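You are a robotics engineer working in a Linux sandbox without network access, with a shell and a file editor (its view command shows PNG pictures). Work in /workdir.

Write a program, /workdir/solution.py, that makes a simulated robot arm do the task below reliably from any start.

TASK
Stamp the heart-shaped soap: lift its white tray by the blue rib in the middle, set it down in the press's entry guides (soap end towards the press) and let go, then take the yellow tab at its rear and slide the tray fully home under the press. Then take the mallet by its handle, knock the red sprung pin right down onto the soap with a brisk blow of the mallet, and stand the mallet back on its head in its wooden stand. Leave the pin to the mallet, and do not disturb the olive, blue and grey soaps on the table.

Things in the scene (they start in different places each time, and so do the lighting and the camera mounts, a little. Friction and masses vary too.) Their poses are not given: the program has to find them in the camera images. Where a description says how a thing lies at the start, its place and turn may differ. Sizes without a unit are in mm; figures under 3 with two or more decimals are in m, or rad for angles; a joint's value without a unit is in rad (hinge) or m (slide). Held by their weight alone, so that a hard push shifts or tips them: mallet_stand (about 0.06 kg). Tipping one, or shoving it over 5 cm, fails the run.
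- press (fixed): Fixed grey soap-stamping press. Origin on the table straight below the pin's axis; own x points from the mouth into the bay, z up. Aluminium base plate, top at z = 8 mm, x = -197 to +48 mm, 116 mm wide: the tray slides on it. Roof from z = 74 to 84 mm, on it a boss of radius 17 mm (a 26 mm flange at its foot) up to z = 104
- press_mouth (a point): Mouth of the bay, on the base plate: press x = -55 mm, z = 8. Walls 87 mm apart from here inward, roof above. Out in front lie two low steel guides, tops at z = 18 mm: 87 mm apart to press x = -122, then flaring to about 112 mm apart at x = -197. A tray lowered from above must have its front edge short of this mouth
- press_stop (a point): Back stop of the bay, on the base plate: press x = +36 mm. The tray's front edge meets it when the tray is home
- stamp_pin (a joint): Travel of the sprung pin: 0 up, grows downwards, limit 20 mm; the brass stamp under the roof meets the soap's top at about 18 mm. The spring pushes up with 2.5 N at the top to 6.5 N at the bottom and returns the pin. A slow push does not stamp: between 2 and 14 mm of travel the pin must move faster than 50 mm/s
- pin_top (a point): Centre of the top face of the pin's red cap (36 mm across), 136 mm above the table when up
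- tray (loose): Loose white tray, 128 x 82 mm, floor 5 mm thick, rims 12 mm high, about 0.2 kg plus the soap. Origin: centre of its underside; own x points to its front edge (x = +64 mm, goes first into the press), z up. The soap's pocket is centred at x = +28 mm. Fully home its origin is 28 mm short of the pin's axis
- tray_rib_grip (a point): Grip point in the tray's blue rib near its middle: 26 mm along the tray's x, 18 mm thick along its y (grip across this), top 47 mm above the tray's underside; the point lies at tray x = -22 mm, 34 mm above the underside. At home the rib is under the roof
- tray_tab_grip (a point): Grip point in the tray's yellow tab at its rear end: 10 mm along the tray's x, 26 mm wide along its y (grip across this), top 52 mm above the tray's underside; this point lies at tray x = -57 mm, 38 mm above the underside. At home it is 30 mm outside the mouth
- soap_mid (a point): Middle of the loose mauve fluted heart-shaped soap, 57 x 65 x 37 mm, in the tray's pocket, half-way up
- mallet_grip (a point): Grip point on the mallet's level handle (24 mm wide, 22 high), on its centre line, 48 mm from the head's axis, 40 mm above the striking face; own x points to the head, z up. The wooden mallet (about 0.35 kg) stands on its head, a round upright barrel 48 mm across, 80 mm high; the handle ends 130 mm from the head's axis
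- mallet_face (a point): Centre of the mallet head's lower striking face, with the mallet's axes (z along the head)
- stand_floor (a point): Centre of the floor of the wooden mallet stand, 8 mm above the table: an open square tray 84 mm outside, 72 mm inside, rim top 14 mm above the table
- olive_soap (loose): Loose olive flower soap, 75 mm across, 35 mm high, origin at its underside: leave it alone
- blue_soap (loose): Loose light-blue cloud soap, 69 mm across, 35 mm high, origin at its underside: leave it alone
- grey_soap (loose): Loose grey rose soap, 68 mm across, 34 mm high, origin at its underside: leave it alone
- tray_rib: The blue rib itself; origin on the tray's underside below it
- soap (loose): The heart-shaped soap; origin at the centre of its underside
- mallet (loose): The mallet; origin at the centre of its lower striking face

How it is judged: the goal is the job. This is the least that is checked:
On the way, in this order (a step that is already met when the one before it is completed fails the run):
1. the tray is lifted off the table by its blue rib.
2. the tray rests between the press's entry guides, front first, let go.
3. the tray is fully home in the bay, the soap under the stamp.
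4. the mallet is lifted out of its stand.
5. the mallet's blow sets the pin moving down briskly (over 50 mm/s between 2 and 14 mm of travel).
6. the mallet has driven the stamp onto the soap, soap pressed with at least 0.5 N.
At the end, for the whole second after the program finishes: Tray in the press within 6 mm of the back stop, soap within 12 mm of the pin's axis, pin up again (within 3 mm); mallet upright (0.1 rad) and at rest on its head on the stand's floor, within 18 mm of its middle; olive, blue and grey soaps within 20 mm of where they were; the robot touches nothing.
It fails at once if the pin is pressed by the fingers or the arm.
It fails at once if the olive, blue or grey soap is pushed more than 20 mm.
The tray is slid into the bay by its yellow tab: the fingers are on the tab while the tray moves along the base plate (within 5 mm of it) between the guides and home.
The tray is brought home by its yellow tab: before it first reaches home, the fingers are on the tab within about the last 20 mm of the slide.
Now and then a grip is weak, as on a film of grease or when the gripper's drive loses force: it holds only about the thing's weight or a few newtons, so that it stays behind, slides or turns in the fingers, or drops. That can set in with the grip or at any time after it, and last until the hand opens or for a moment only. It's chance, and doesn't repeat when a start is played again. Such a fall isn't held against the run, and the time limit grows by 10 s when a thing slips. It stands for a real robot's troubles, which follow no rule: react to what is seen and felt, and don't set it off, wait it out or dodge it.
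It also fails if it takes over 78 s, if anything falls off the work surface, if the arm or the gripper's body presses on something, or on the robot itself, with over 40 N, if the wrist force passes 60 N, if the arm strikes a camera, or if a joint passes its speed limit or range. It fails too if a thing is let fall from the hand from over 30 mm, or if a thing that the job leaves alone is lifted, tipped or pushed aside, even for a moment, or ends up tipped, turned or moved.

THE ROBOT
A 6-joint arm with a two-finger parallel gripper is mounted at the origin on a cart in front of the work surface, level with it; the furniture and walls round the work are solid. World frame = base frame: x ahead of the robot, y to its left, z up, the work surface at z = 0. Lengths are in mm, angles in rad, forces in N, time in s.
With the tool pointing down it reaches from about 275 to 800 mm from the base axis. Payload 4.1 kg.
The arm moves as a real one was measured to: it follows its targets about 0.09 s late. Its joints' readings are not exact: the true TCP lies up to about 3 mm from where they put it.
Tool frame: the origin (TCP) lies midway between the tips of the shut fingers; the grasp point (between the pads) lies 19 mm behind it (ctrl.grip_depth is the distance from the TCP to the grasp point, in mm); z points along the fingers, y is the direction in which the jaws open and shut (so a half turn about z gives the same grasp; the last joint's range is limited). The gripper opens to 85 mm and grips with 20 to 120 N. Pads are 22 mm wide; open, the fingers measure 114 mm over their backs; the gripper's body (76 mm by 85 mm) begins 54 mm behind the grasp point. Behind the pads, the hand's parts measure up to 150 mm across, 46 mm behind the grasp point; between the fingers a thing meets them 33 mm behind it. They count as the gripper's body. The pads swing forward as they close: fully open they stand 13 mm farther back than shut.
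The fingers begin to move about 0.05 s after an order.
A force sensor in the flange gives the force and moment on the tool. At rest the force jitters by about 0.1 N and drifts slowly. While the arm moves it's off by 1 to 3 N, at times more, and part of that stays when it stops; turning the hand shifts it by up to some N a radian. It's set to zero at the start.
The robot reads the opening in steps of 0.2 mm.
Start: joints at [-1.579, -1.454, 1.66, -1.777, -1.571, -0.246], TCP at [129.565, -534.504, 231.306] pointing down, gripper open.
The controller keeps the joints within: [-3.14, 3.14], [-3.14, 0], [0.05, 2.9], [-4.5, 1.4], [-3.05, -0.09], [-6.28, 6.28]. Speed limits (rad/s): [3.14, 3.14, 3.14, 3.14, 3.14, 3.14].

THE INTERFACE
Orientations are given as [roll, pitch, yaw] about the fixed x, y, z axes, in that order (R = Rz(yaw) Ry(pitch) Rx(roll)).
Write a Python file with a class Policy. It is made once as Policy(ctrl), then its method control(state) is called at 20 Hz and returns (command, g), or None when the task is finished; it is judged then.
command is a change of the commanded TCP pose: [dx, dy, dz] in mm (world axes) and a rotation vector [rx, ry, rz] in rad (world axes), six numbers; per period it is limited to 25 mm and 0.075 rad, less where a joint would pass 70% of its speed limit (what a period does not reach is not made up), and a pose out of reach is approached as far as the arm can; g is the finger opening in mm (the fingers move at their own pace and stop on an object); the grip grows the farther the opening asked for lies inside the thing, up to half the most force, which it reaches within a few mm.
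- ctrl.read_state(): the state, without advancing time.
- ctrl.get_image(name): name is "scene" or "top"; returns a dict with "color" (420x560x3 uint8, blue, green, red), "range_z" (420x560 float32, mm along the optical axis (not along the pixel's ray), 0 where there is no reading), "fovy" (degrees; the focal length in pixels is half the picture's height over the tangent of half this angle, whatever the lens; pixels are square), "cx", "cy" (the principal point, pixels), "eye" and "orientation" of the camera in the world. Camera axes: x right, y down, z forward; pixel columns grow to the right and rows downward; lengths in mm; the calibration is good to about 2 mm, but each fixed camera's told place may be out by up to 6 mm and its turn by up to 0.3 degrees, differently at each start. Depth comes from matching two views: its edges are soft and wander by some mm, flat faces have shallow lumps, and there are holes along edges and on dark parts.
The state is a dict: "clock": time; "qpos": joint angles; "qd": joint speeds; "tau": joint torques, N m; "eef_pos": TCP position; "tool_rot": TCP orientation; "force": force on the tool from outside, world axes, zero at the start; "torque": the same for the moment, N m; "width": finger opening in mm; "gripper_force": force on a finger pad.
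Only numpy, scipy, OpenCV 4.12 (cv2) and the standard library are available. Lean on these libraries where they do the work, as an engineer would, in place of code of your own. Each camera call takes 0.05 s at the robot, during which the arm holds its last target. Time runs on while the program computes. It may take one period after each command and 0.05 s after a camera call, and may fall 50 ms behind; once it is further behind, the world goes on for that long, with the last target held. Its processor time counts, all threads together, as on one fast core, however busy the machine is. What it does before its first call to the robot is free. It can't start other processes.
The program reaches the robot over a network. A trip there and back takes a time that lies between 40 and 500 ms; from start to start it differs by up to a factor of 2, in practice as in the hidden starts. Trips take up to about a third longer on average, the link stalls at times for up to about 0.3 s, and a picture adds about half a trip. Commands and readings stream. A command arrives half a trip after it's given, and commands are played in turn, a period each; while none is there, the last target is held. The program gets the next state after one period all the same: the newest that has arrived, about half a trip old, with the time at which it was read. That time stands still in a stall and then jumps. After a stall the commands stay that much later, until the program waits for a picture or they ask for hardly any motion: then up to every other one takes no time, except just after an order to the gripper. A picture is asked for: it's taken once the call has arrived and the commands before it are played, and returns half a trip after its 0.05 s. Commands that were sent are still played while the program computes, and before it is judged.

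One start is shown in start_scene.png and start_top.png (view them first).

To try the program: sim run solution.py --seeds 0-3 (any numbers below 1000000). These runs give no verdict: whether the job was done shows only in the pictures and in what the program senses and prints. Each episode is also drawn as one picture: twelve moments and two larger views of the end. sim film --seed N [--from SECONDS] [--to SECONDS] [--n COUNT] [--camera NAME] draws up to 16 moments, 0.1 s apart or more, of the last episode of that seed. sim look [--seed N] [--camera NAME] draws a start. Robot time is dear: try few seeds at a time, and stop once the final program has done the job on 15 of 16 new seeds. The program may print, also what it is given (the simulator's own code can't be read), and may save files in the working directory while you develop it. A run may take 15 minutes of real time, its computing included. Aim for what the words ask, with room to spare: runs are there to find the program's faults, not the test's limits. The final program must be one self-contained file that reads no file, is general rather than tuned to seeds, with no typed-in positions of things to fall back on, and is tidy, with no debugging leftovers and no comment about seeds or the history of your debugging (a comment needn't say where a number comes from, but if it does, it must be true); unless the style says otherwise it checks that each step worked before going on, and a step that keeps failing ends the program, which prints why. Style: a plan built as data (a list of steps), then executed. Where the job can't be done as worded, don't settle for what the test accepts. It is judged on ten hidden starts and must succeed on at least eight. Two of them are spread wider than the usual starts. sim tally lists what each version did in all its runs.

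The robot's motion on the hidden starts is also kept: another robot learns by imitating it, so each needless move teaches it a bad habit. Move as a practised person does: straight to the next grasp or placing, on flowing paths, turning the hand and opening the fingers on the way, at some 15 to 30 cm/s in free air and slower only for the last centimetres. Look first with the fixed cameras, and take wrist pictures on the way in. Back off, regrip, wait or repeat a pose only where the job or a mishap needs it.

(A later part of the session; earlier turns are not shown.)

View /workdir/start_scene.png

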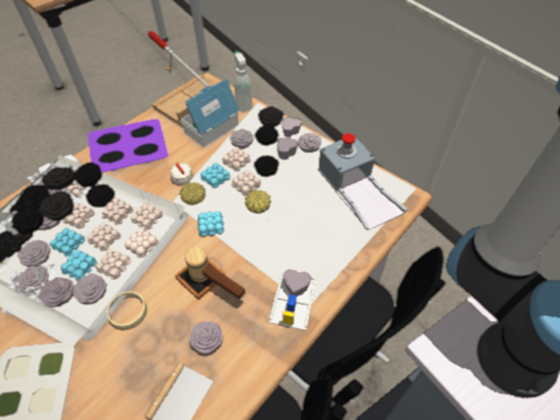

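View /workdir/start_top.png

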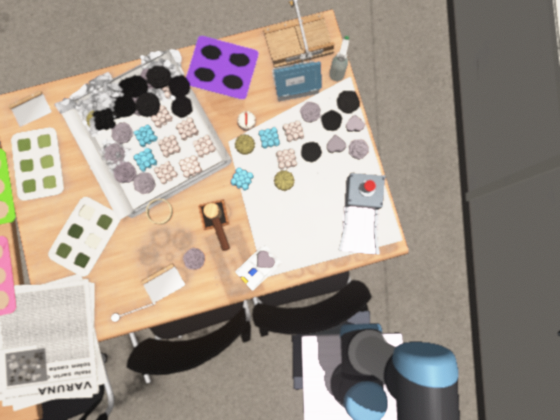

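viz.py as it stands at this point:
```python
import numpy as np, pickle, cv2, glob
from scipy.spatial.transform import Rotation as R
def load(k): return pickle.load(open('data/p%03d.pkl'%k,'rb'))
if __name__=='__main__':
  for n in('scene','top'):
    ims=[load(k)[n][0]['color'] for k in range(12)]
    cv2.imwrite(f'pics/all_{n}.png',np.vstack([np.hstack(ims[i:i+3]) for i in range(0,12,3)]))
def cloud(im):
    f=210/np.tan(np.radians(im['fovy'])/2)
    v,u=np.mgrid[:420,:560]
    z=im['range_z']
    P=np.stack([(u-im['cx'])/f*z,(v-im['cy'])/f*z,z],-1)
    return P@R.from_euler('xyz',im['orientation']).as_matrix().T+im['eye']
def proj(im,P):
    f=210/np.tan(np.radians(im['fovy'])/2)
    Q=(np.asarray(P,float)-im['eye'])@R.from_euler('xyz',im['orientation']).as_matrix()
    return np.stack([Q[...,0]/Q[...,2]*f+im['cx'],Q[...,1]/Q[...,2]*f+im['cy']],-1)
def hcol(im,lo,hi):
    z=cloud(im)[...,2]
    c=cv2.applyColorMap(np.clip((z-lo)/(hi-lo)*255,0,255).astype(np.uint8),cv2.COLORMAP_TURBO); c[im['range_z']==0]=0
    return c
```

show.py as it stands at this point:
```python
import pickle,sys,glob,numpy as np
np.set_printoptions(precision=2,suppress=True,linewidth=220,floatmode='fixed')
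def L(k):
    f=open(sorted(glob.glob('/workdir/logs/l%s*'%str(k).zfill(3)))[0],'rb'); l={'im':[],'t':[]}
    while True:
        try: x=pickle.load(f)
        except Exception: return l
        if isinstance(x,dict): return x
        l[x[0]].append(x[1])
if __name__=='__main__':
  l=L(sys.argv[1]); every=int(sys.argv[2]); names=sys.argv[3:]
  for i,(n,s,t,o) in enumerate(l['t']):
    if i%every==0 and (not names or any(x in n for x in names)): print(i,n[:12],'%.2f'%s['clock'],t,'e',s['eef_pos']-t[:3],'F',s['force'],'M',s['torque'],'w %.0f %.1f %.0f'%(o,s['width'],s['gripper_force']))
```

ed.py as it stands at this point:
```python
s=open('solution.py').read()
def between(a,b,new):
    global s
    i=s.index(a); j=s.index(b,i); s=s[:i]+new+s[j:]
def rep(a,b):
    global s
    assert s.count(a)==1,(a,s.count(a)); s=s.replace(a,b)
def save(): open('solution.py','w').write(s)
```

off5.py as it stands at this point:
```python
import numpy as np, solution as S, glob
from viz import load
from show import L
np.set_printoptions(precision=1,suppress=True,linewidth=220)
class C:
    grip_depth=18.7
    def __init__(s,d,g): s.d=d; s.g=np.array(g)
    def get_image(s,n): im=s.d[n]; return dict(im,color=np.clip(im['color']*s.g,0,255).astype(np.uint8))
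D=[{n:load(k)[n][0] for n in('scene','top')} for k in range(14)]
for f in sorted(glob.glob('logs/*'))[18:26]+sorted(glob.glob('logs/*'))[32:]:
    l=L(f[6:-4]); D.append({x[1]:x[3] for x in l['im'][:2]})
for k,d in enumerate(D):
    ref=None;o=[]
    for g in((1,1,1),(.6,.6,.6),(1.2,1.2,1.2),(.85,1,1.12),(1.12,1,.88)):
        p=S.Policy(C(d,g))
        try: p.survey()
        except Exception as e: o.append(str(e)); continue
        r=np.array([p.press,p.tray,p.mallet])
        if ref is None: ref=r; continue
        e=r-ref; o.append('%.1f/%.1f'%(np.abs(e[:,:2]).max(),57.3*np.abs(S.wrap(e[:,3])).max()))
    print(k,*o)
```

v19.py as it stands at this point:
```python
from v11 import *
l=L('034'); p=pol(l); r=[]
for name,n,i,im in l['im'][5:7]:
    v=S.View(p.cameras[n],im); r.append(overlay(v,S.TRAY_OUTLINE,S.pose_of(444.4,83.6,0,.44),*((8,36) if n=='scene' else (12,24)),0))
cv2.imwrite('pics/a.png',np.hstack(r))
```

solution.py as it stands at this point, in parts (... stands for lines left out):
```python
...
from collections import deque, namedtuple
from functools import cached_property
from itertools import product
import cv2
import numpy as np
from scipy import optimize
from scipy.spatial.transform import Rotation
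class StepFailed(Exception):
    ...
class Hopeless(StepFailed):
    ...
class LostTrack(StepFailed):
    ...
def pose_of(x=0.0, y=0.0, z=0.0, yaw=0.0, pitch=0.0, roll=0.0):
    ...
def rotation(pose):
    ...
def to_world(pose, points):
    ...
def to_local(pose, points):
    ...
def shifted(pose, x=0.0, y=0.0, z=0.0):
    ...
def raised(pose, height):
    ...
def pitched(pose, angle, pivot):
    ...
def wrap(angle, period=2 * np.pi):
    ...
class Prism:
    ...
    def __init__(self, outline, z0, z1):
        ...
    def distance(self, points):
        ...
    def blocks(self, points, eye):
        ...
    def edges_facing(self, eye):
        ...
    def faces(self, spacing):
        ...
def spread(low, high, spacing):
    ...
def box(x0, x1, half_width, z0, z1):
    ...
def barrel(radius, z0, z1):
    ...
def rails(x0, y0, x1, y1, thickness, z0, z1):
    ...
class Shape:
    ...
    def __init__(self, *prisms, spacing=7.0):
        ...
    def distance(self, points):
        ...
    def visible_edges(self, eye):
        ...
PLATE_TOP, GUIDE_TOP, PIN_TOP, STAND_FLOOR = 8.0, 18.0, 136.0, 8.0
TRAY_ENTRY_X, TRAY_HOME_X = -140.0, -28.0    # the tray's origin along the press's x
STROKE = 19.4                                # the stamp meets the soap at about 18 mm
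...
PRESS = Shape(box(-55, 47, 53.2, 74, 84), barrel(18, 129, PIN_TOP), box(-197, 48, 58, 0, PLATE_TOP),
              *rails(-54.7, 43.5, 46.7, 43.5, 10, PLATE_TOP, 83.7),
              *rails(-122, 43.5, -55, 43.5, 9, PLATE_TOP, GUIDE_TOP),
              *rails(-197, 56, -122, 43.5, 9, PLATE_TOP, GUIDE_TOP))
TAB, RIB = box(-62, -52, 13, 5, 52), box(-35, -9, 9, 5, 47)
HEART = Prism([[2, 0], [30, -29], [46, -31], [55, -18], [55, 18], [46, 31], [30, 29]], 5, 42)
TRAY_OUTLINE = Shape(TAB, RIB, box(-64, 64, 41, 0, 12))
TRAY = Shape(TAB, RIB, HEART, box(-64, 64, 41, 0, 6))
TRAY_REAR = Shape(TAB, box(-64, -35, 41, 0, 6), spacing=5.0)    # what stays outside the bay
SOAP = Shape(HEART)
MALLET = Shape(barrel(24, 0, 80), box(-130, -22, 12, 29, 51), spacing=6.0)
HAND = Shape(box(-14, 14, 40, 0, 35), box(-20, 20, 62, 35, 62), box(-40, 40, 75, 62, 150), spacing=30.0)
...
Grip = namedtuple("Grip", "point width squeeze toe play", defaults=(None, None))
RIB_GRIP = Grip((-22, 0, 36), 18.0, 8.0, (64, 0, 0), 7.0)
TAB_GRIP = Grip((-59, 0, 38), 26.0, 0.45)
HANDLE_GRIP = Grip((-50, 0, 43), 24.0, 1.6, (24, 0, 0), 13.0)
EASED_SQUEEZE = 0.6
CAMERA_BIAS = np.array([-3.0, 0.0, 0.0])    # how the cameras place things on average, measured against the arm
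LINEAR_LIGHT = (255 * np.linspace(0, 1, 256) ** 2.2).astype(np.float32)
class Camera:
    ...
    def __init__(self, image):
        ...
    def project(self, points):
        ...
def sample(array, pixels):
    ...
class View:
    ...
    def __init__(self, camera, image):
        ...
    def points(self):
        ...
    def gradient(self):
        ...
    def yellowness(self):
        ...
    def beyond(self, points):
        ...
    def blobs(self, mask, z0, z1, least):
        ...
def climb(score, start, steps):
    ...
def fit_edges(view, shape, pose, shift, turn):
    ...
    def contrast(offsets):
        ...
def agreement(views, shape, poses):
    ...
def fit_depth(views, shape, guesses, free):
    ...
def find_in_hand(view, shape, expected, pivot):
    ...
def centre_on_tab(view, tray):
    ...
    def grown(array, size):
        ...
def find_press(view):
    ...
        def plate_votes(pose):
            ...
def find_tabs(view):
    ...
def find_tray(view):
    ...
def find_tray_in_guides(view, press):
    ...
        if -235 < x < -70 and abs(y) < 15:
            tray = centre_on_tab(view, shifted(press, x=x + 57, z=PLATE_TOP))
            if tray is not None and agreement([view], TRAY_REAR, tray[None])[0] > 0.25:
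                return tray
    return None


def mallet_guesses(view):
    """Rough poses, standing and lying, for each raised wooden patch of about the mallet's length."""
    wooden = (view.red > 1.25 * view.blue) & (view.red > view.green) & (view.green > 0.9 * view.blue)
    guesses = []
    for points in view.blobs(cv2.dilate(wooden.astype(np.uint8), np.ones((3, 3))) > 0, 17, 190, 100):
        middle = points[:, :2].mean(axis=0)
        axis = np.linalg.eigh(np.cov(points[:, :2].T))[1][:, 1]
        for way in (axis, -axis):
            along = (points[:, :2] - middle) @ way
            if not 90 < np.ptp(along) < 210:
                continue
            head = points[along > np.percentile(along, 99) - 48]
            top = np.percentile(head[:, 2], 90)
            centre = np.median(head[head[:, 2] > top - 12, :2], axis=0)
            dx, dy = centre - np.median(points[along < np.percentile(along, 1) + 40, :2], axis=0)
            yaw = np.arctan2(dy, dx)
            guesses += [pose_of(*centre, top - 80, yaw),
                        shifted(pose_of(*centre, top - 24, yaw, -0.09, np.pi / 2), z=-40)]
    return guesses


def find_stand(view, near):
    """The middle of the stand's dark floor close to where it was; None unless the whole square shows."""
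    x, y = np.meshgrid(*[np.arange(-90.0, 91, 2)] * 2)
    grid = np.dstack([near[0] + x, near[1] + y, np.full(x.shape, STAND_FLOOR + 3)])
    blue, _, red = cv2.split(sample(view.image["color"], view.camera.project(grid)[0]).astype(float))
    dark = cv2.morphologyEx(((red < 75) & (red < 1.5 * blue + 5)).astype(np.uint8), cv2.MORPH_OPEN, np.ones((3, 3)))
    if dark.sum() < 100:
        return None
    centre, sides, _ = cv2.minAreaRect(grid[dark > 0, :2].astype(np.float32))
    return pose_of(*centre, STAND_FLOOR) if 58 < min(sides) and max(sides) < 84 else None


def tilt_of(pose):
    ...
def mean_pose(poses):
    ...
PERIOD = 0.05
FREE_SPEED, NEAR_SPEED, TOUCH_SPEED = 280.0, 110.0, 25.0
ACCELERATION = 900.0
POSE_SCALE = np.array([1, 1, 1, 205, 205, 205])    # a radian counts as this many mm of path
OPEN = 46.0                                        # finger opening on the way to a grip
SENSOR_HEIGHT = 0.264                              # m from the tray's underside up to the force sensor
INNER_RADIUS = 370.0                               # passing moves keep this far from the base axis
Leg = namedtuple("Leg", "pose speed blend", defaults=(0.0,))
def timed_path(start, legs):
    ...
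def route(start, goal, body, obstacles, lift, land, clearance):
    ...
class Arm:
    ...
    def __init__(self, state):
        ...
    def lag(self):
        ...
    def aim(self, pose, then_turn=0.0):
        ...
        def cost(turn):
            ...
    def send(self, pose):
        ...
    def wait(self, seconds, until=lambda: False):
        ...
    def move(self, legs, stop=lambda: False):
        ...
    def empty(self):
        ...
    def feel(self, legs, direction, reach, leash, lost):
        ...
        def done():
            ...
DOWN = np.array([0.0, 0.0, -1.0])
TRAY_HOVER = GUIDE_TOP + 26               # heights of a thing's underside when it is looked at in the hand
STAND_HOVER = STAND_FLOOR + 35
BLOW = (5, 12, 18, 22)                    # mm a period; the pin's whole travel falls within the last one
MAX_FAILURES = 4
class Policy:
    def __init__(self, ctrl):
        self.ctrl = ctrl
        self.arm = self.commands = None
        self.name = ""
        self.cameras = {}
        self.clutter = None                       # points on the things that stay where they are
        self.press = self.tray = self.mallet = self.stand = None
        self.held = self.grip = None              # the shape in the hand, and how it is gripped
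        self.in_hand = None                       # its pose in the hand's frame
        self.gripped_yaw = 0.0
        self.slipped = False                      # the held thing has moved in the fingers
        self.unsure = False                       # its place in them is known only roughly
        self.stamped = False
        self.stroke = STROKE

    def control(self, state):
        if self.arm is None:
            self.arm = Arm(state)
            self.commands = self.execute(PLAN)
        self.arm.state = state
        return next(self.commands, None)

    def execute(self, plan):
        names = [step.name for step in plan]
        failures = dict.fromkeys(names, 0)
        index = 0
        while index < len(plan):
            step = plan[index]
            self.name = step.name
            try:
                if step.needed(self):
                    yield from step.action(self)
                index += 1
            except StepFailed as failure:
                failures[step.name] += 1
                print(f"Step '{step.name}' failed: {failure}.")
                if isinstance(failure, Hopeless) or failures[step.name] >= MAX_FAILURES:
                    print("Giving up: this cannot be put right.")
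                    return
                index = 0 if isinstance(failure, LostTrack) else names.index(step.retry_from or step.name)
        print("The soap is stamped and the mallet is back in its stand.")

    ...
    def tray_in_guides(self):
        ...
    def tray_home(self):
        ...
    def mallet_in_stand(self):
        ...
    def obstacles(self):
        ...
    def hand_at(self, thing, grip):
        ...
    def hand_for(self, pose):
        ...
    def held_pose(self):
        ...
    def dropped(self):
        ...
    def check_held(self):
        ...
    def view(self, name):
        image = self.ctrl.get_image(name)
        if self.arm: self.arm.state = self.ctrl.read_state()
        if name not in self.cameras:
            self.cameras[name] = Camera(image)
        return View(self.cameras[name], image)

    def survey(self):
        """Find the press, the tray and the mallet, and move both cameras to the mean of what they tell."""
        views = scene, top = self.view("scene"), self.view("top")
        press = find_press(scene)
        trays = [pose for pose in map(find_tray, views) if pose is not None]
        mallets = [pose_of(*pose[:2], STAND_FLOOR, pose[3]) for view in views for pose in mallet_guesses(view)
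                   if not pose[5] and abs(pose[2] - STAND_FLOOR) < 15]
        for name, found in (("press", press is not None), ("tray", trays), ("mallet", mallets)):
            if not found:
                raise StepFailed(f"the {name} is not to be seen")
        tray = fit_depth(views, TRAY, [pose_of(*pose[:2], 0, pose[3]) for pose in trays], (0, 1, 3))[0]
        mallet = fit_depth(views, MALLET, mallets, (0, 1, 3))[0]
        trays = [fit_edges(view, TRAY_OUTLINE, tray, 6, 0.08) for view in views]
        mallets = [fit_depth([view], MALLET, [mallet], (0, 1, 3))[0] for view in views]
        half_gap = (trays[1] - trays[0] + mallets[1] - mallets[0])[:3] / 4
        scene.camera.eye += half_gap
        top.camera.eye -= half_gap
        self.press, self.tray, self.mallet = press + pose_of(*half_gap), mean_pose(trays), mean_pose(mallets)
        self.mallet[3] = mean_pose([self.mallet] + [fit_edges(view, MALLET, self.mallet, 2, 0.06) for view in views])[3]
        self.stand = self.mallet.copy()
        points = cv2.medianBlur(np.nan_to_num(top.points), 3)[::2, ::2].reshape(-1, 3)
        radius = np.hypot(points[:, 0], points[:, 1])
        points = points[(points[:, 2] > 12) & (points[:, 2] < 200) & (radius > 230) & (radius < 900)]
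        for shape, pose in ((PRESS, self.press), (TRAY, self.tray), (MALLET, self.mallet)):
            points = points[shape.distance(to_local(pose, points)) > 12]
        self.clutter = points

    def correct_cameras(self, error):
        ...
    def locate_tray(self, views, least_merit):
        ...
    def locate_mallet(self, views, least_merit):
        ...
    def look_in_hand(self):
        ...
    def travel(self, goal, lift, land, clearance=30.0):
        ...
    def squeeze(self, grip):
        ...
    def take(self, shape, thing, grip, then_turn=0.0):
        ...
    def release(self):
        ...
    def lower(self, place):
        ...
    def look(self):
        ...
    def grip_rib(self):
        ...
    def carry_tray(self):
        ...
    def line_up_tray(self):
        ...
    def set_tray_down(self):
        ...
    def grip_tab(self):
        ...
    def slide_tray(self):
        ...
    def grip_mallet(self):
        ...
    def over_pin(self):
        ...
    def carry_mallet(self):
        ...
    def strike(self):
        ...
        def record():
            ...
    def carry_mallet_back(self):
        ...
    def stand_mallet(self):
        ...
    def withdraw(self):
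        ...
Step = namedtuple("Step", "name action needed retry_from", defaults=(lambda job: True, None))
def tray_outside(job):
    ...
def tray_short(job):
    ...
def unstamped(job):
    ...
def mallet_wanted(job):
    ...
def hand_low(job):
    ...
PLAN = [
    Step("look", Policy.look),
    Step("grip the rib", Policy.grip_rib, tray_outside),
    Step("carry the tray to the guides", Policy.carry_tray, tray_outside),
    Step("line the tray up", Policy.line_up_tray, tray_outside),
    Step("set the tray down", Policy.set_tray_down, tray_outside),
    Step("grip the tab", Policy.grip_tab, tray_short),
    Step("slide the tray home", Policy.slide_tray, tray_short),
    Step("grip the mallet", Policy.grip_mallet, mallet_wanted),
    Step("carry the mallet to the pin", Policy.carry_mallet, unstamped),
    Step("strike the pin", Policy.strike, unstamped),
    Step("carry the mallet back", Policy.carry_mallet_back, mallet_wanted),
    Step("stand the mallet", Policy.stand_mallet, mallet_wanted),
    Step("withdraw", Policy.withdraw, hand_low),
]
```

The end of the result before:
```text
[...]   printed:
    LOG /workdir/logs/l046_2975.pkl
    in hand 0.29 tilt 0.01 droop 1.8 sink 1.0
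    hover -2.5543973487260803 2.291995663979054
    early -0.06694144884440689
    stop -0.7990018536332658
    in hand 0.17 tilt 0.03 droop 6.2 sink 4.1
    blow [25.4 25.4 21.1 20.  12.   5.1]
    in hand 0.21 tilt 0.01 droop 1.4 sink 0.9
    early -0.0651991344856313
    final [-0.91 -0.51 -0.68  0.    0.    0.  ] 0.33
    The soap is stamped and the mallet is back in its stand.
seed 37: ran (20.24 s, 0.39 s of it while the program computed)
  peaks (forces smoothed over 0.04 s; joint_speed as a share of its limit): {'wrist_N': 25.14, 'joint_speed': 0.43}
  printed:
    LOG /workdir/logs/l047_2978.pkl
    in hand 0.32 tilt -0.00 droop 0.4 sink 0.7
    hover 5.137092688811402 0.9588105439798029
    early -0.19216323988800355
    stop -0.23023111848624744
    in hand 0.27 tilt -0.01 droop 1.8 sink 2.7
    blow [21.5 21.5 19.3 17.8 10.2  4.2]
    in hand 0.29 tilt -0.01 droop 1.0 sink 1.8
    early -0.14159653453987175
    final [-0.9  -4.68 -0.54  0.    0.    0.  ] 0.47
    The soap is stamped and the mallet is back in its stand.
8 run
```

```bash
cd /workdir; cat > off6.py <<'E'
import numpy as np, solution as S,cv2
from viz import load
from show import L
np.set_printoptions(precision=2,suppress=True,linewidth=220)
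d=load(2)
for n in('scene','top'):
    im=d[n][0]; im=dict(im,color=np.clip(im['color']*np.array((.85,1,1.12)),0,255).astype(np.uint8)); v=S.View(S.Camera(im),im)
    print(n,S.find_tray(v),*S.mallet_guesses(v),sep='\n')
img=np.full((1000,1800,3),255,np.uint8)
for j,k in enumerate(('047','045')):
    l=L(k); T=l['t']; t=np.array([s['clock'] for _,s,_,_ in T]); P=np.array([s['eef_pos'] for _,s,_,_ in T]); w=np.array([s['width'] for _,s,_,_ in T]); m=np.r_[True,np.diff(t)>.02]
    sp=np.linalg.norm(np.diff(P[m],axis=0),axis=1)/np.diff(t[m]); oy=480+500*j
    for x,y,c in((t[m][1:],sp,(255,0,0)),(t,P[:,2],(0,150,0)),(t,w,(0,0,255))): cv2.polylines(img,[np.c_[x*68,oy-y].astype(np.int32)],False,c,1)
    for i in range(len(T)):
        if i==0 or T[i][0]!=T[i-1][0]: cv2.line(img,(int(t[i]*68),oy),(int(t[i]*68),oy-420),(200,200,200)); cv2.putText(img,T[i][0][:18],(int(t[i]*68),oy-340-(i*7%5)*18),0,.45,(0,0,0))
cv2.imwrite('pics/a.png',img)
E
python3 off6.py
```

View /workdir/pics/a.png

```text
scene
[575.90 331.65  -0.13  -0.89   0.00   0.00]
[602.33  88.41   4.48   1.02   0.00   0.00]
[568.31 109.46  60.48   1.02  -0.09   1.57]
[564.79  13.94   5.19  -1.97   0.00   0.00]
[601.70  -1.46  61.19  -1.97  -0.09   1.57]
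[ 464.80 -677.43   15.78   -3.01    0.00    0.00]
[ 469.91 -717.10   71.78   -3.01   -0.09    1.57]
[ 518.07 -676.02   92.82    0.05    0.00    0.00]
[ 515.89 -636.08  148.82    0.05   -0.09    1.57]
[839.63  46.77 -47.29   0.73   0.00   0.00]
[813.07  76.68   8.71   0.73  -0.09   1.57]
[744.21 -39.15 -48.94  -2.37   0.00   0.00]
[772.06 -67.86   7.06  -2.37  -0.09   1.57]
[647.66 215.28 -47.06   2.93   0.00   0.00]
[639.18 176.19   8.94   2.93  -0.09   1.57]
[726.75 196.56 -47.80  -0.24   0.00   0.00]
[736.20 235.42   8.20  -0.24  -0.09   1.57]
[593.56 307.08 -36.63  -2.95   0.00   0.00]
[601.27 267.83  19.37  -2.95  -0.09   1.57]
[611.21 310.92 -36.98   0.11   0.00   0.00]
[606.85 350.68  19.02   0.11  -0.09   1.57]
[214.85  55.90 -27.68   2.08   0.00   0.00]
[179.94  36.36  28.32   2.08  -0.09   1.57]
[252.20 -21.48 -17.51  -1.16   0.00   0.00]
[288.92  -5.61  38.49  -1.16  -0.09   1.57]
top
[581.14 322.00  -2.39  -0.91   0.00   0.00]
[557.42  91.95   2.93   2.19   0.00   0.00]
[524.86  68.72  58.93   2.19  -0.09   1.57]
[617.93   4.88   7.55  -0.95   0.00   0.00]
[650.42  28.21  63.55  -0.95  -0.09   1.57]
[336.84 295.69 -26.10   2.64   0.00   0.00]
[317.54 260.65  29.90   2.64  -0.09   1.57]
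[436.16 241.53   7.75  -0.72   0.00   0.00]
[462.57 271.56  63.75  -0.72  -0.09   1.57]
[655.83 205.06 -46.78   2.93   0.00   0.00]
[647.33 165.97   9.22   2.93  -0.09   1.57]
[729.56 188.05 -48.18  -0.22   0.00   0.00]
[738.14 227.12   7.82  -0.22  -0.09   1.57]
```

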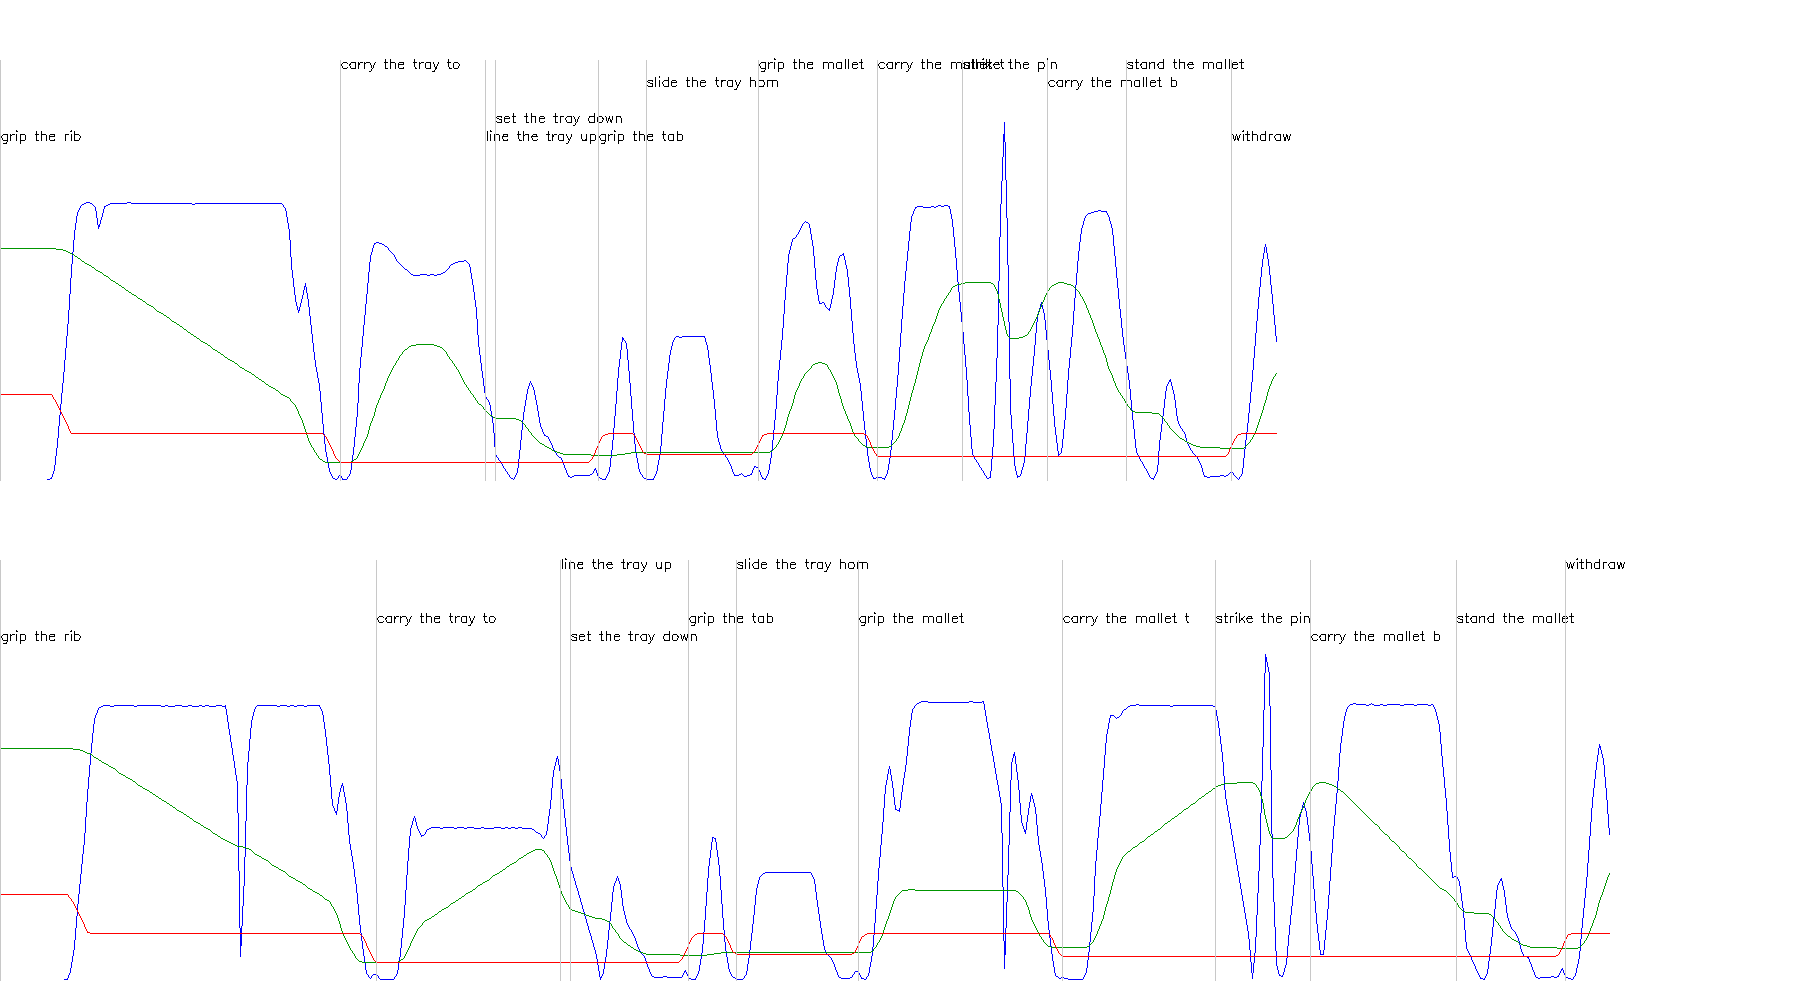

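```bash
cd /workdir; python3 - <<'E'
from ed import *
between("def mallet_guesses(","def find_stand",'''def mallet_guesses(view):
    """Rough poses, standing and lying, for each raised wooden patch of about the mallet's length."""
    guesses = []
    for warmth in (1.25, 1.65):    # how red wood looks depends on the light
        wooden = (view.red > warmth * view.blue) & (view.red > view.green) & (view.green > 0.9 * view.blue)
        for points in view.blobs(cv2.dilate(wooden.astype(np.uint8), np.ones((3, 3))) > 0, 17, 190, 100):
            axis = np.linalg.eigh(np.cov(points[:, :2].T))[1][:, 1]
            for along in (points[:, :2] @ axis, points[:, :2] @ -axis):
                head = points[along > np.percentile(along, 99) - 48]
                top = np.percentile(head[:, 2], 90)
                if not (90 < np.ptp(along) < 210 and top > 40):
                    continue
                centre = np.median(head[head[:, 2] > top - 12, :2], axis=0)
                dx, dy = centre - np.median(points[along < np.percentile(along, 1) + 40, :2], axis=0)
                for yaw in np.arctan2(dy, dx) + np.array([-0.16, 0, 0.16]):
                    guesses += [pose_of(*centre, top - 80, yaw),
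                                shifted(pose_of(*centre, top - 24, yaw, -0.09, np.pi / 2), z=-40)]
    return guesses


''')
rep('''        tray = fit_depth(views, TRAY, [pose_of(*pose[:2], 0, pose[3]) for pose in trays], (0, 1, 3))[0]
        mallet = fit_depth(views, MALLET, mallets, (0, 1, 3))[0]
''','''        tray, tray_merit = fit_depth(views, TRAY, [pose_of(*pose[:2], 0, pose[3]) for pose in trays], (0, 1, 3))
        mallet, mallet_merit = fit_depth(views, MALLET, mallets, (0, 1, 3))
        if min(tray_merit, mallet_merit) < 0.15:
            raise StepFailed("the depth does not bear out the tray or the mallet")
''')
save()
E
OMP_NUM_THREADS=1 python3 off5.py | awk '{m=0; for(i=2;i<=NF;i++){split($i,a,"/"); if(a[1]+0>m)m=a[1]; if(a[2]=="")m=999}; printf "%s ",m}'; cp solution.py solution_verbose.py; python3 - <<'E'
import re
s=open('/workdir/solution.py').read()
s=re.sub(r'\n *print\("(in hand|hover|early|stop|blow|final|roll|tray|mallet|slipped)[^\n]*','',s)
s=s.replace("        if self.arm: self.arm.state","        self.arm.state").replace('        self.name = ""\n','').replace("            self.name = step.name\n","")
open('/workdir/solution.py','w').write(s)
E
sed -n '/^# -* moving/,$p' solution.py | sed -n '/^class Arm/,$p'; awk 'length>120' solution.py
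```

```text
3.2 1.1 2.2 1.5 1.4 1.8 1.9 0.4 0.9 0.9 1.6 1.2 0.7 0.7 0.3 0.4 0.3 0.7 0.3 2.4 0.4 0.7 0.9 0.8 0.5 1.5 0.3 1.0 1.2 0.5 0.4 0.4 0.7 2.5 0.5 0.6 0.2 0.9 class Arm:
    """Keeps the commanded pose; each motion is a generator of one command a period."""

    def __init__(self, state):
        self.state = state
        self.target = pose_of(*state["eef_pos"], state["tool_rot"][2])
        self.opening = state["width"]
        self.lags = deque([0.3], maxlen=40)

    @property
    def lag(self):
        """Seconds from a command to the reading that shows it."""
        return float(np.median(self.lags))

    def aim(self, pose, then_turn=0.0):
        """Of the two hand poses half a turn apart that give this grasp, the nearer that the last joint allows."""
        def cost(turn):
            bearing = np.arctan2(pose[1], pose[0]) - np.arctan2(self.target[1], self.target[0])
            joint = self.state["qpos"][5] + bearing - turn
            return abs(turn) + 10 * (max(abs(joint), abs(joint - then_turn)) > 5.2)

        nearest = wrap(pose[3] - self.target[3], np.pi)
        yaw = pose[3] - min((nearest, nearest - np.pi, nearest + np.pi), key=cost)
        if np.cos(yaw - self.target[3]) < 0:
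            self.target[4] *= -1
        self.target[3] = yaw

    def send(self, pose):
        turn = Rotation.from_matrix(rotation(pose) @ rotation(self.target).T).as_rotvec()
        command = np.r_[pose[:3] - self.target[:3], turn]
        self.target = np.array(pose)
        yield command, self.opening

    def wait(self, seconds, until=lambda: False):
        """Stand still until a condition is met; tells whether it was."""
        for _ in range(round(seconds / PERIOD)):
            if until():
                return True
            yield from self.send(self.target)
        return until()

    def move(self, legs, stop=lambda: False):
        """Follow the legs, or brake as soon as `stop` is true; tells whether it stopped."""
        step = np.zeros(6)
        for pose in timed_path(self.target, legs):
            if stop():
                if np.linalg.norm(step * POSE_SCALE) > NEAR_SPEED * PERIOD:
                    yield from self.send(self.target + step / 2)
                return True
            step = pose - self.target
            speed = np.linalg.norm(step[:3]) / PERIOD
            if speed > 200:
                self.lags.append(np.linalg.norm(pose[:3] - self.state["eef_pos"]) / speed)
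            yield from self.send(pose)
        return False

    def empty(self):
        """Whether the fingers have come to the opening asked for without meeting anything."""
        return self.state["gripper_force"] < 0.2 and self.state["width"] < self.opening + 0.25

    def feel(self, legs, direction, reach, leash, lost):
        """Follow the legs, then creep on in a direction until a force pushes back; gives the state then, or None.

        The creep never gets more than the leash ahead of the readings, which bounds the force however late they come.
        """
        rest, touches = self.state["force"], []

        def done():
            change = rest - self.state["force"]
            if change @ direction > 7.5 or np.linalg.norm(change) > 25:
                touches.append(self.state)
            return bool(touches) or lost()

        yield from self.move(legs, done)
        step = min(leash / self.lag, TOUCH_SPEED) * PERIOD
        for _ in range(round(6 / PERIOD)):
            ahead = (self.target[:3] - self.state["eef_pos"]) @ direction
            if done() or (reach <= 0 and ahead < 0.5):
                break
            advance = np.clip(leash - ahead, 0, min(step, reach))
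            reach -= advance
            yield from self.send(self.target + pose_of(*advance * direction))
        return touches[0] if touches else None


# ---------------------------------------------------------------- the job

DOWN = np.array([0.0, 0.0, -1.0])
TRAY_HOVER = GUIDE_TOP + 26               # heights of a thing's underside when it is looked at in the hand
STAND_HOVER = STAND_FLOOR + 35
BLOW = (5, 12, 18, 22)                    # mm a period; the pin's whole travel falls within the last one
MAX_FAILURES = 4


class Policy:
    def __init__(self, ctrl):
        self.ctrl = ctrl
        self.arm = self.commands = None
        self.cameras = {}
        self.clutter = None                       # points on the things that stay where they are
        self.press = self.tray = self.mallet = self.stand = None
        self.held = self.grip = None              # the shape in the hand, and how it is gripped
        self.in_hand = None                       # its pose in the hand's frame
        self.gripped_yaw = 0.0
        self.slipped = False                      # the held thing has moved in the fingers
        self.unsure = False                       # its place in them is known only roughly
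        self.stamped = False
        self.stroke = STROKE

    def control(self, state):
        if self.arm is None:
            self.arm = Arm(state)
            self.commands = self.execute(PLAN)
        self.arm.state = state
        return next(self.commands, None)

    def execute(self, plan):
        names = [step.name for step in plan]
        failures = dict.fromkeys(names, 0)
        index = 0
        while index < len(plan):
            step = plan[index]
            try:
                if step.needed(self):
                    yield from step.action(self)
                index += 1
            except StepFailed as failure:
                failures[step.name] += 1
                print(f"Step '{step.name}' failed: {failure}.")
                if isinstance(failure, Hopeless) or failures[step.name] >= MAX_FAILURES:
                    print("Giving up: this cannot be put right.")
                    return
                index = 0 if isinstance(failure, LostTrack) else names.index(step.retry_from or step.name)
        print("The soap is stamped and the mallet is back in its stand.")

    # ---- what is known

    def tray_in_guides(self):
        x, y, z = to_local(self.press, self.tray[:3])
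        return (self.held is not TRAY and -175 < x < 0 and abs(y) < 7 and abs(z - PLATE_TOP) < 4
                and abs(wrap(self.tray[3] - self.press[3])) < 0.12)

    def tray_home(self):
        return self.tray_in_guides() and to_local(self.press, self.tray[:3])[0] > TRAY_HOME_X - 1

    def mallet_in_stand(self):
        return (self.held is not MALLET and np.linalg.norm(self.mallet[:2] - self.stand[:2]) < 13
                and abs(self.mallet[2] - STAND_FLOOR) < 4 and np.abs(self.mallet[4:]).max() < 0.07)

    def obstacles(self):
        things = ((PRESS, self.press), (TRAY, self.tray), (MALLET, self.mallet))
        points = np.vstack([self.clutter, *(to_world(pose, shape.points) for shape, pose in things if shape is not self.held)])
        return points[points[:, 2] > 12]

    def hand_at(self, thing, grip):
        """The upright hand's pose for a grip on a thing."""
        return raised(pose_of(*to_world(thing, grip.point), thing[3]), -self.ctrl.grip_depth)

    def hand_for(self, pose):
        """The hand's pose that brings the held thing to a pose, by the shortest turn."""
        hand = pose - pose_of(pitch=self.in_hand[4])
        hand[3] = self.arm.target[3] + wrap(pose[3] - self.arm.target[3])
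        return shifted(hand, *-self.in_hand[:3])

    def held_pose(self):
        return shifted(self.arm.target, *self.in_hand[:3]) + pose_of(pitch=self.in_hand[4])

    def dropped(self):
        return self.held is not None and self.arm.empty()

    def check_held(self):
        if self.dropped():
            raise LostTrack("it slipped out of the fingers")

    # ---- looking

    def view(self, name):
        image = self.ctrl.get_image(name)
        self.arm.state = self.ctrl.read_state()
        if name not in self.cameras:
            self.cameras[name] = Camera(image)
        return View(self.cameras[name], image)

    def survey(self):
        """Find the press, the tray and the mallet, and move both cameras to the mean of what they tell."""
        views = scene, top = self.view("scene"), self.view("top")
        press = find_press(scene)
        trays = [pose for pose in map(find_tray, views) if pose is not None]
        mallets = [pose_of(*pose[:2], STAND_FLOOR, pose[3]) for view in views for pose in mallet_guesses(view)
                   if not pose[5] and abs(pose[2] - STAND_FLOOR) < 15]
        for name, found in (("press", press is not None), ("tray", trays), ("mallet", mallets)):
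            if not found:
                raise StepFailed(f"the {name} is not to be seen")
        tray, tray_merit = fit_depth(views, TRAY, [pose_of(*pose[:2], 0, pose[3]) for pose in trays], (0, 1, 3))
        mallet, mallet_merit = fit_depth(views, MALLET, mallets, (0, 1, 3))
        if min(tray_merit, mallet_merit) < 0.15:
            raise StepFailed("the depth does not bear out the tray or the mallet")
        trays = [fit_edges(view, TRAY_OUTLINE, tray, 6, 0.08) for view in views]
        mallets = [fit_depth([view], MALLET, [mallet], (0, 1, 3))[0] for view in views]
        half_gap = (trays[1] - trays[0] + mallets[1] - mallets[0])[:3] / 4
        scene.camera.eye += half_gap
        top.camera.eye -= half_gap
        self.press, self.tray, self.mallet = press + pose_of(*half_gap), mean_pose(trays), mean_pose(mallets)
        self.mallet[3] = mean_pose([self.mallet] + [fit_edges(view, MALLET, self.mallet, 2, 0.06) for view in views])[3]
        self.stand = self.mallet.copy()
        points = cv2.medianBlur(np.nan_to_num(top.points), 3)[::2, ::2].reshape(-1, 3)
        radius = np.hypot(points[:, 0], points[:, 1])
        points = points[(points[:, 2] > 12) & (points[:, 2] < 200) & (radius > 230) & (radius < 900)]
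        for shape, pose in ((PRESS, self.press), (TRAY, self.tray), (MALLET, self.mallet)):
            points = points[shape.distance(to_local(pose, points)) > 12]
        self.clutter = points

    def correct_cameras(self, error):
        """Take an error, found against the arm, out of the cameras' places and of all that they have placed."""
        for place in (self.press, self.mallet, self.stand, *(camera.eye for camera in self.cameras.values())):
            place[:3] -= error

    def locate_tray(self, views, least_merit):
        """Find the tray after a mishap; tells whether it was seen well enough."""
        inside = find_tray_in_guides(views[0], self.press)
        if inside is not None:
            x = min(to_local(self.press, inside[:3])[0], TRAY_HOME_X - 2)    # only the felt back stop counts as home
            inside = shifted(self.press, x=x, z=PLATE_TOP)
            if x > TRAY_ENTRY_X + 25:
                self.tray = inside
                return True
        guesses = [pitched(rough + pose_of(roll=roll), pitch, RIB_GRIP.point)
                   for rough in map(find_tray, views) if rough is not None
                   for pitch, roll in product(np.arange(-0.4, 0.41, 0.1), repeat=2)]
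        if not guesses:
            return False
        seen = fit_depth(views, TRAY, guesses, range(6))[0]
        merits = [agreement([view], TRAY, seen[None])[0] for view in views]
        if max(merits) < least_merit:
            return False
        soap = [agreement([view], SOAP, seen[None])[0] for view in views]
        if min(soap) < -0.1:
            raise Hopeless("the soap has left the tray's pocket")
        if max(soap) < 0.3:
            print("The soap seems to have shifted in its pocket; the stamp may land off centre.")
        if tilt_of(seen) > 0.5:
            raise Hopeless("the tray lies too steeply to be gripped by its rib")
        if tilt_of(seen) < 0.07 and abs(seen[2]) < 4:
            seen = fit_edges(views[np.argmax(merits)], TRAY_OUTLINE, pose_of(*seen[:2], 0, seen[3]), 4, 0.06)
        elif tilt_of(seen) < 0.07 and inside is not None and np.linalg.norm((seen - inside)[:3]) < 8:
            seen = inside
        self.tray = seen
        return True

    def locate_mallet(self, views, least_merit):
        """Find the mallet and its stand after a mishap; tells whether the mallet was seen well enough."""
        guesses = [pose for view in views for pose in mallet_guesses(view)] + [self.mallet, self.stand]
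        seen = fit_depth(views, MALLET, guesses, (0, 1, 2, 3))[0]
        seen = fit_depth(views, MALLET, [seen], range(6))[0]
        merits = [agreement([view], MALLET, seen[None])[0] for view in views]
        stand = find_stand(views[1], self.stand)
        if max(merits) < least_merit:
            return False
        if stand is not None and np.linalg.norm(stand[:2] - self.stand[:2]) > 7:
            self.stand[:2] = stand[:2]
        if tilt_of(seen) > 0.5:
            raise Hopeless("the mallet lies on its side")
        for floor in (0.0, STAND_FLOOR):
            if tilt_of(seen) < 0.11 and abs(seen[2] - floor) < 4:
                seen = fit_depth(views, MALLET, [pose_of(*seen[:2], floor, seen[3])], (0, 1, 3))[0]
        self.mallet = seen
        return True

    def look_in_hand(self):
        """Picture the held thing; if it has slid or turned in the fingers, take its new place there as true."""
        yield from self.arm.wait(0.15)
        view = self.view("scene")
        self.check_held()
        expected = self.held_pose()
        pivot = to_local(expected, shifted(self.arm.target, z=self.ctrl.grip_depth)[:3])
        seen, merit = find_in_hand(view, self.held, expected, pivot)
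        droop = (to_world(expected, self.grip.toe) - to_world(seen, self.grip.toe))[2]
        slide = to_world(seen, pivot) - to_world(expected, pivot)
        if merit < 0.09 or np.linalg.norm(slide) > 30:
            if self.arm.state["gripper_force"] < 1:
                raise LostTrack("it is no longer in the hand")
        elif max(abs(droop), 1.7 * abs(slide[2])) > self.grip.play:
            self.in_hand = pose_of(*to_local(self.arm.target, seen[:3]) * [1, 0, 1], pitch=seen[4] - self.arm.target[4])
            self.slipped = self.unsure = True
        return view

    # ---- motions shared by the steps

    def travel(self, goal, lift, land, clearance=30.0):
        """Arch over to a hand pose, watching for a bump and for the loss of what is held."""
        arm = self.arm
        body = [(HAND, pose_of())] + ([(self.held, self.in_hand)] if self.held else [])
        legs = route(arm.target, goal, body, self.obstacles(), lift, land, clearance)
        legs += [Leg(raised(goal, min(15.0, (legs[-1].pose[2] - goal[2]) / 4)), FREE_SPEED), Leg(goal, NEAR_SPEED)]
        rest = arm.state["force"]
        stopped = yield from arm.move(legs, lambda: self.dropped() or np.linalg.norm(arm.state["force"] - rest) > 22)
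        self.check_held()
        if stopped:
            yield from arm.move([Leg(raised(arm.target, 25), NEAR_SPEED)])
            raise StepFailed("it bumped into something")

    def squeeze(self, grip):
        arm = self.arm
        arm.opening = grip.width - grip.squeeze
        if not (yield from arm.wait(arm.lag + 1.0, lambda: arm.state["gripper_force"] > min(40, 14 * grip.squeeze))):
            raise LostTrack("the fingers do not grip it firmly")
        if arm.state["width"] > grip.width + 4:
            yield from arm.wait(0.4)
        if arm.state["width"] > grip.width + 4:
            raise LostTrack("the fingers closed on something too wide")

    def take(self, shape, thing, grip, then_turn=0.0):
        """Reach for a thing and grip it."""
        arm = self.arm
        hand = self.hand_at(thing, grip)
        arm.aim(hand, then_turn)
        arm.opening = OPEN
        yield from self.travel(hand, lift=0, land=50)
        yield from self.squeeze(grip)
        self.held, self.grip, self.slipped, self.unsure = shape, grip, False, tilt_of(thing) > 0
        self.gripped_yaw = thing[3]
        self.in_hand = pose_of(*to_local(hand, thing[:3]) * [1, 0, 1], pitch=thing[4])

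    def release(self):
        arm = self.arm
        self.held = None
        arm.opening = max(arm.opening, OPEN)
        if not (yield from arm.wait(arm.lag + 1.0, lambda: arm.state["width"] > 33)):
            raise StepFailed("the fingers do not open")

    def lower(self, place):
        """Lower the held thing to a level place; one that droops lands on its toe and is rolled down about it.

        Gives the state at the touch and the thing's height above the place then.
        """
        arm = self.arm
        tilt, toe = self.held_pose()[4], self.grip.toe
        final = self.hand_for(place)
        landing = self.hand_for(pitched(place, max(tilt, 0.0), toe))
        height = arm.target[2] - landing[2]
        legs = [Leg(raised(landing, min(height, 22.0)), NEAR_SPEED, 5.0), Leg(raised(landing, min(height, 14.0)), NEAR_SPEED),
                Leg(raised(landing, 5), 2 * TOUCH_SPEED)]
        if tilt > 0.05:
            legs += [Leg(self.hand_for(raised(pitched(place, angle, toe), 5)), 2 * TOUCH_SPEED, 5.0)
                     for angle in np.linspace(tilt, 0, 5)]
        legs.append(Leg(raised(final, 5 if self.unsure else 0.6), TOUCH_SPEED))
        touch = yield from arm.feel(legs, DOWN, 14 if self.unsure else 6, 1.2, self.dropped)
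        self.check_held()
        if touch is None:
            raise LostTrack("it was not felt to touch down")
        return touch, touch["eef_pos"][2] - final[2]

    # ---- the steps

    def look(self):
        if self.press is None:
            self.survey()
            return
        arm = self.arm
        yield from self.release()
        yield from arm.move([Leg(pose_of(*arm.target[:2], max(arm.target[2] + 30, 150), arm.target[3]), FREE_SPEED)])
        name, locate = ("mallet", self.locate_mallet) if self.tray_home() else ("tray", self.locate_tray)
        if locate([self.view("scene"), self.view("top")], 0.4):
            return
        bearing = max(np.arctan2(arm.target[1], arm.target[0]) - 0.7, -1.0)
        yield from self.travel(pose_of(430 * np.cos(bearing), 430 * np.sin(bearing), 220, arm.target[3]), lift=20, land=0)
        if not locate([self.view("scene"), self.view("top")], 0.25):
            raise StepFailed(f"the {name} is not to be seen")

    def grip_rib(self):
        yield from self.take(TRAY, self.tray, RIB_GRIP, wrap(self.press[3] - self.tray[3]))

    def carry_tray(self):
        hover = shifted(self.press, x=TRAY_ENTRY_X, z=TRAY_HOVER)
        yield from self.travel(self.hand_for(hover), lift=35, land=10)

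    def line_up_tray(self):
        """Measure the held tray against the press in one picture, which cancels the camera's own error."""
        view = yield from self.look_in_hand()
        self.tray = self.held_pose()
        seen = centre_on_tab(view, self.tray)
        if seen is None or abs(to_local(self.tray, seen[:3])[1]) > 8:
            return
        # The fingers centre the tray, so what shows across it is the cameras' error. What shows along it is
        # that error here less what it was at the grip, where the tray lay turned by another angle.
        along, across, _ = to_local(self.tray, seen[:3])
        turn = self.gripped_yaw - self.tray[3]
        gain = 0.0 if self.unsure else 1 - np.cos(turn)
        ahead = (along + across * np.sin(turn)) * gain / (gain ** 2 + 0.3)
        self.in_hand[0] += along - ahead
        self.correct_cameras(rotation(self.tray) @ [ahead, across, 0])

    def set_tray_down(self):
        arm = self.arm
        place = shifted(self.press, x=TRAY_ENTRY_X, z=PLATE_TOP)
        rest = arm.state
        arm.opening = RIB_GRIP.width - EASED_SQUEEZE
        touch, height = yield from self.lower(place)
        if height > 6:
            forward, left, _ = rotation(place).T
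            roll = (touch["torque"] - rest["torque"]) @ forward - SENSOR_HEIGHT * (touch["force"] - rest["force"]) @ left
            if abs(roll) > 0.15:
                self.correct_cameras(2.2 * np.sign(roll) * left)
            hover = self.hand_for(shifted(self.press, x=TRAY_ENTRY_X, z=TRAY_HOVER))
            yield from arm.move([Leg(raised(arm.target, hover[2] - arm.target[2]), NEAR_SPEED, 3.0), Leg(hover, NEAR_SPEED)])
            yield from self.look_in_hand()
            raise StepFailed("it came down on a guide")
        self.tray = place
        yield from self.release()

    def grip_tab(self):
        arm = self.arm
        hand = self.hand_at(self.tray, TAB_GRIP)
        arm.aim(hand)
        if np.linalg.norm((hand - arm.target) * POSE_SCALE) < 45:
            yield from arm.move([Leg(hand, FREE_SPEED)])
        else:
            yield from self.travel(hand, lift=0, land=50)
        yield from self.squeeze(TAB_GRIP)

    def slide_tray(self):
        arm = self.arm
        home = shifted(self.press, x=TRAY_HOME_X, z=PLATE_TOP)
        hand = self.hand_at(home, TAB_GRIP)
        hand[3] = arm.target[3] + wrap(hand[3] - arm.target[3])
        forward = rotation(home)[:, 0]
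        way = (hand - arm.target)[:3] @ forward
        legs = [Leg(shifted(hand, x=-min(way, 6.0)), min(150.0, 35 / arm.lag)), Leg(shifted(hand, x=-1), TOUCH_SPEED)]
        touch = yield from arm.feel(legs, forward, 7, 1.8, arm.empty)
        if touch is None:
            raise LostTrack("the back stop was not felt")
        if (touch["eef_pos"] - hand[:3]) @ forward < -4:
            raise LostTrack("the tray stuck short of home")
        self.tray = home
        yield from self.release()

    def grip_mallet(self):
        yield from self.take(MALLET, self.mallet, HANDLE_GRIP)
        self.stroke = STROKE

    def over_pin(self):
        return self.hand_for(pose_of(*self.press[:2], PIN_TOP - self.stroke + sum(BLOW), self.arm.target[3]))

    def carry_mallet(self):
        yield from self.travel(self.over_pin(), lift=85, land=0, clearance=35)

    def strike(self):
        arm = self.arm
        yield from self.look_in_hand()
        if self.slipped:
            return
        top = self.over_pin()
        yield from arm.move([Leg(top, NEAR_SPEED)])
        rest, states = arm.state["force"][2], []

        def record():
            states.append(arm.state)
            return False

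        for drop in BLOW:
            yield from arm.send(raised(arm.target, -drop))
        bottom = arm.target[2]
        yield from arm.wait(0.2, record)
        yield from arm.move([Leg(top, FREE_SPEED)], record)
        yield from arm.wait(arm.lag + 0.8, lambda: record() or (
            min(s["eef_pos"][2] for s in states) < top[2] - 15 < arm.state["eef_pos"][2]))
        self.check_held()
        forces = [s["force"][2] - rest for s in states if s["eef_pos"][2] < bottom + 3]
        if max(forces, default=0.0) < 9.5:
            self.stroke += 1.2 if len(forces) > 1 else 0.0
            raise StepFailed("the stamp was not felt to meet the soap")
        self.stamped = True

    def carry_mallet_back(self):
        droop = max(self.held_pose()[4], 0.0)
        hover = pitched(pose_of(*self.stand[:2], STAND_HOVER, self.arm.target[3]), droop, self.grip.toe)
        yield from self.travel(self.hand_for(hover), lift=0, land=15)

    def stand_mallet(self):
        yield from self.look_in_hand()
        place = pose_of(*self.stand[:2], STAND_FLOOR, self.arm.target[3])
        _, height = yield from self.lower(place)
        if height > 15:
            yield from self.arm.move([Leg(raised(self.arm.target, 20), NEAR_SPEED)])
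            raise StepFailed("it touched well above the stand's floor")
        self.unsure |= abs(height) > 3
        self.mallet = place
        yield from self.release()

    def withdraw(self):
        arm = self.arm
        yield from arm.move([Leg(pose_of(*arm.target[:2], arm.target[2] + 85, arm.target[3]), FREE_SPEED)])
        if not self.stamped:
            raise LostTrack("the mallet had slipped in the fingers and must be gripped afresh")
        seen, merit = fit_depth([self.view("scene")], MALLET, [self.mallet], (0, 1, 2))
        if self.unsure or merit < 0.1 or np.linalg.norm((seen - self.mallet)[:3]) > 10:
            raise LostTrack("the mallet may not be standing properly")


Step = namedtuple("Step", "name action needed retry_from", defaults=(lambda job: True, None))


def tray_outside(job):
    return not job.tray_in_guides()


def tray_short(job):
    return not job.tray_home()


def unstamped(job):
    return not job.stamped


def mallet_wanted(job):
    return not (job.stamped and job.mallet_in_stand())


def hand_low(job):
    return job.arm.target[2] < 100


PLAN = [
    Step("look", Policy.look),
    Step("grip the rib", Policy.grip_rib, tray_outside),
    Step("carry the tray to the guides", Policy.carry_tray, tray_outside),
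    Step("line the tray up", Policy.line_up_tray, tray_outside),
    Step("set the tray down", Policy.set_tray_down, tray_outside),
    Step("grip the tab", Policy.grip_tab, tray_short),
    Step("slide the tray home", Policy.slide_tray, tray_short),
    Step("grip the mallet", Policy.grip_mallet, mallet_wanted),
    Step("carry the mallet to the pin", Policy.carry_mallet, unstamped),
    Step("strike the pin", Policy.strike, unstamped),
    Step("carry the mallet back", Policy.carry_mallet_back, mallet_wanted),
    Step("stand the mallet", Policy.stand_mallet, mallet_wanted),
    Step("withdraw", Policy.withdraw, hand_low),
]
    return climb(lambda poses: agreement(views, shape, poses), guesses[agreement(views, shape, guesses).argmax()], steps)
        points = np.vstack([self.clutter, *(to_world(pose, shape.points) for shape, pose in things if shape is not self.held)])
        legs = [Leg(raised(landing, min(height, 22.0)), NEAR_SPEED, 5.0), Leg(raised(landing, min(height, 14.0)), NEAR_SPEED),
        yield from self.travel(pose_of(430 * np.cos(bearing), 430 * np.sin(bearing), 220, arm.target[3]), lift=20, land=0)
            roll = (touch["torque"] - rest["torque"]) @ forward - SENSOR_HEIGHT * (touch["force"] - rest["force"]) @ left
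            yield from arm.move([Leg(raised(arm.target, hover[2] - arm.target[2]), NEAR_SPEED, 3.0), Leg(hover, NEAR_SPEED)])
```

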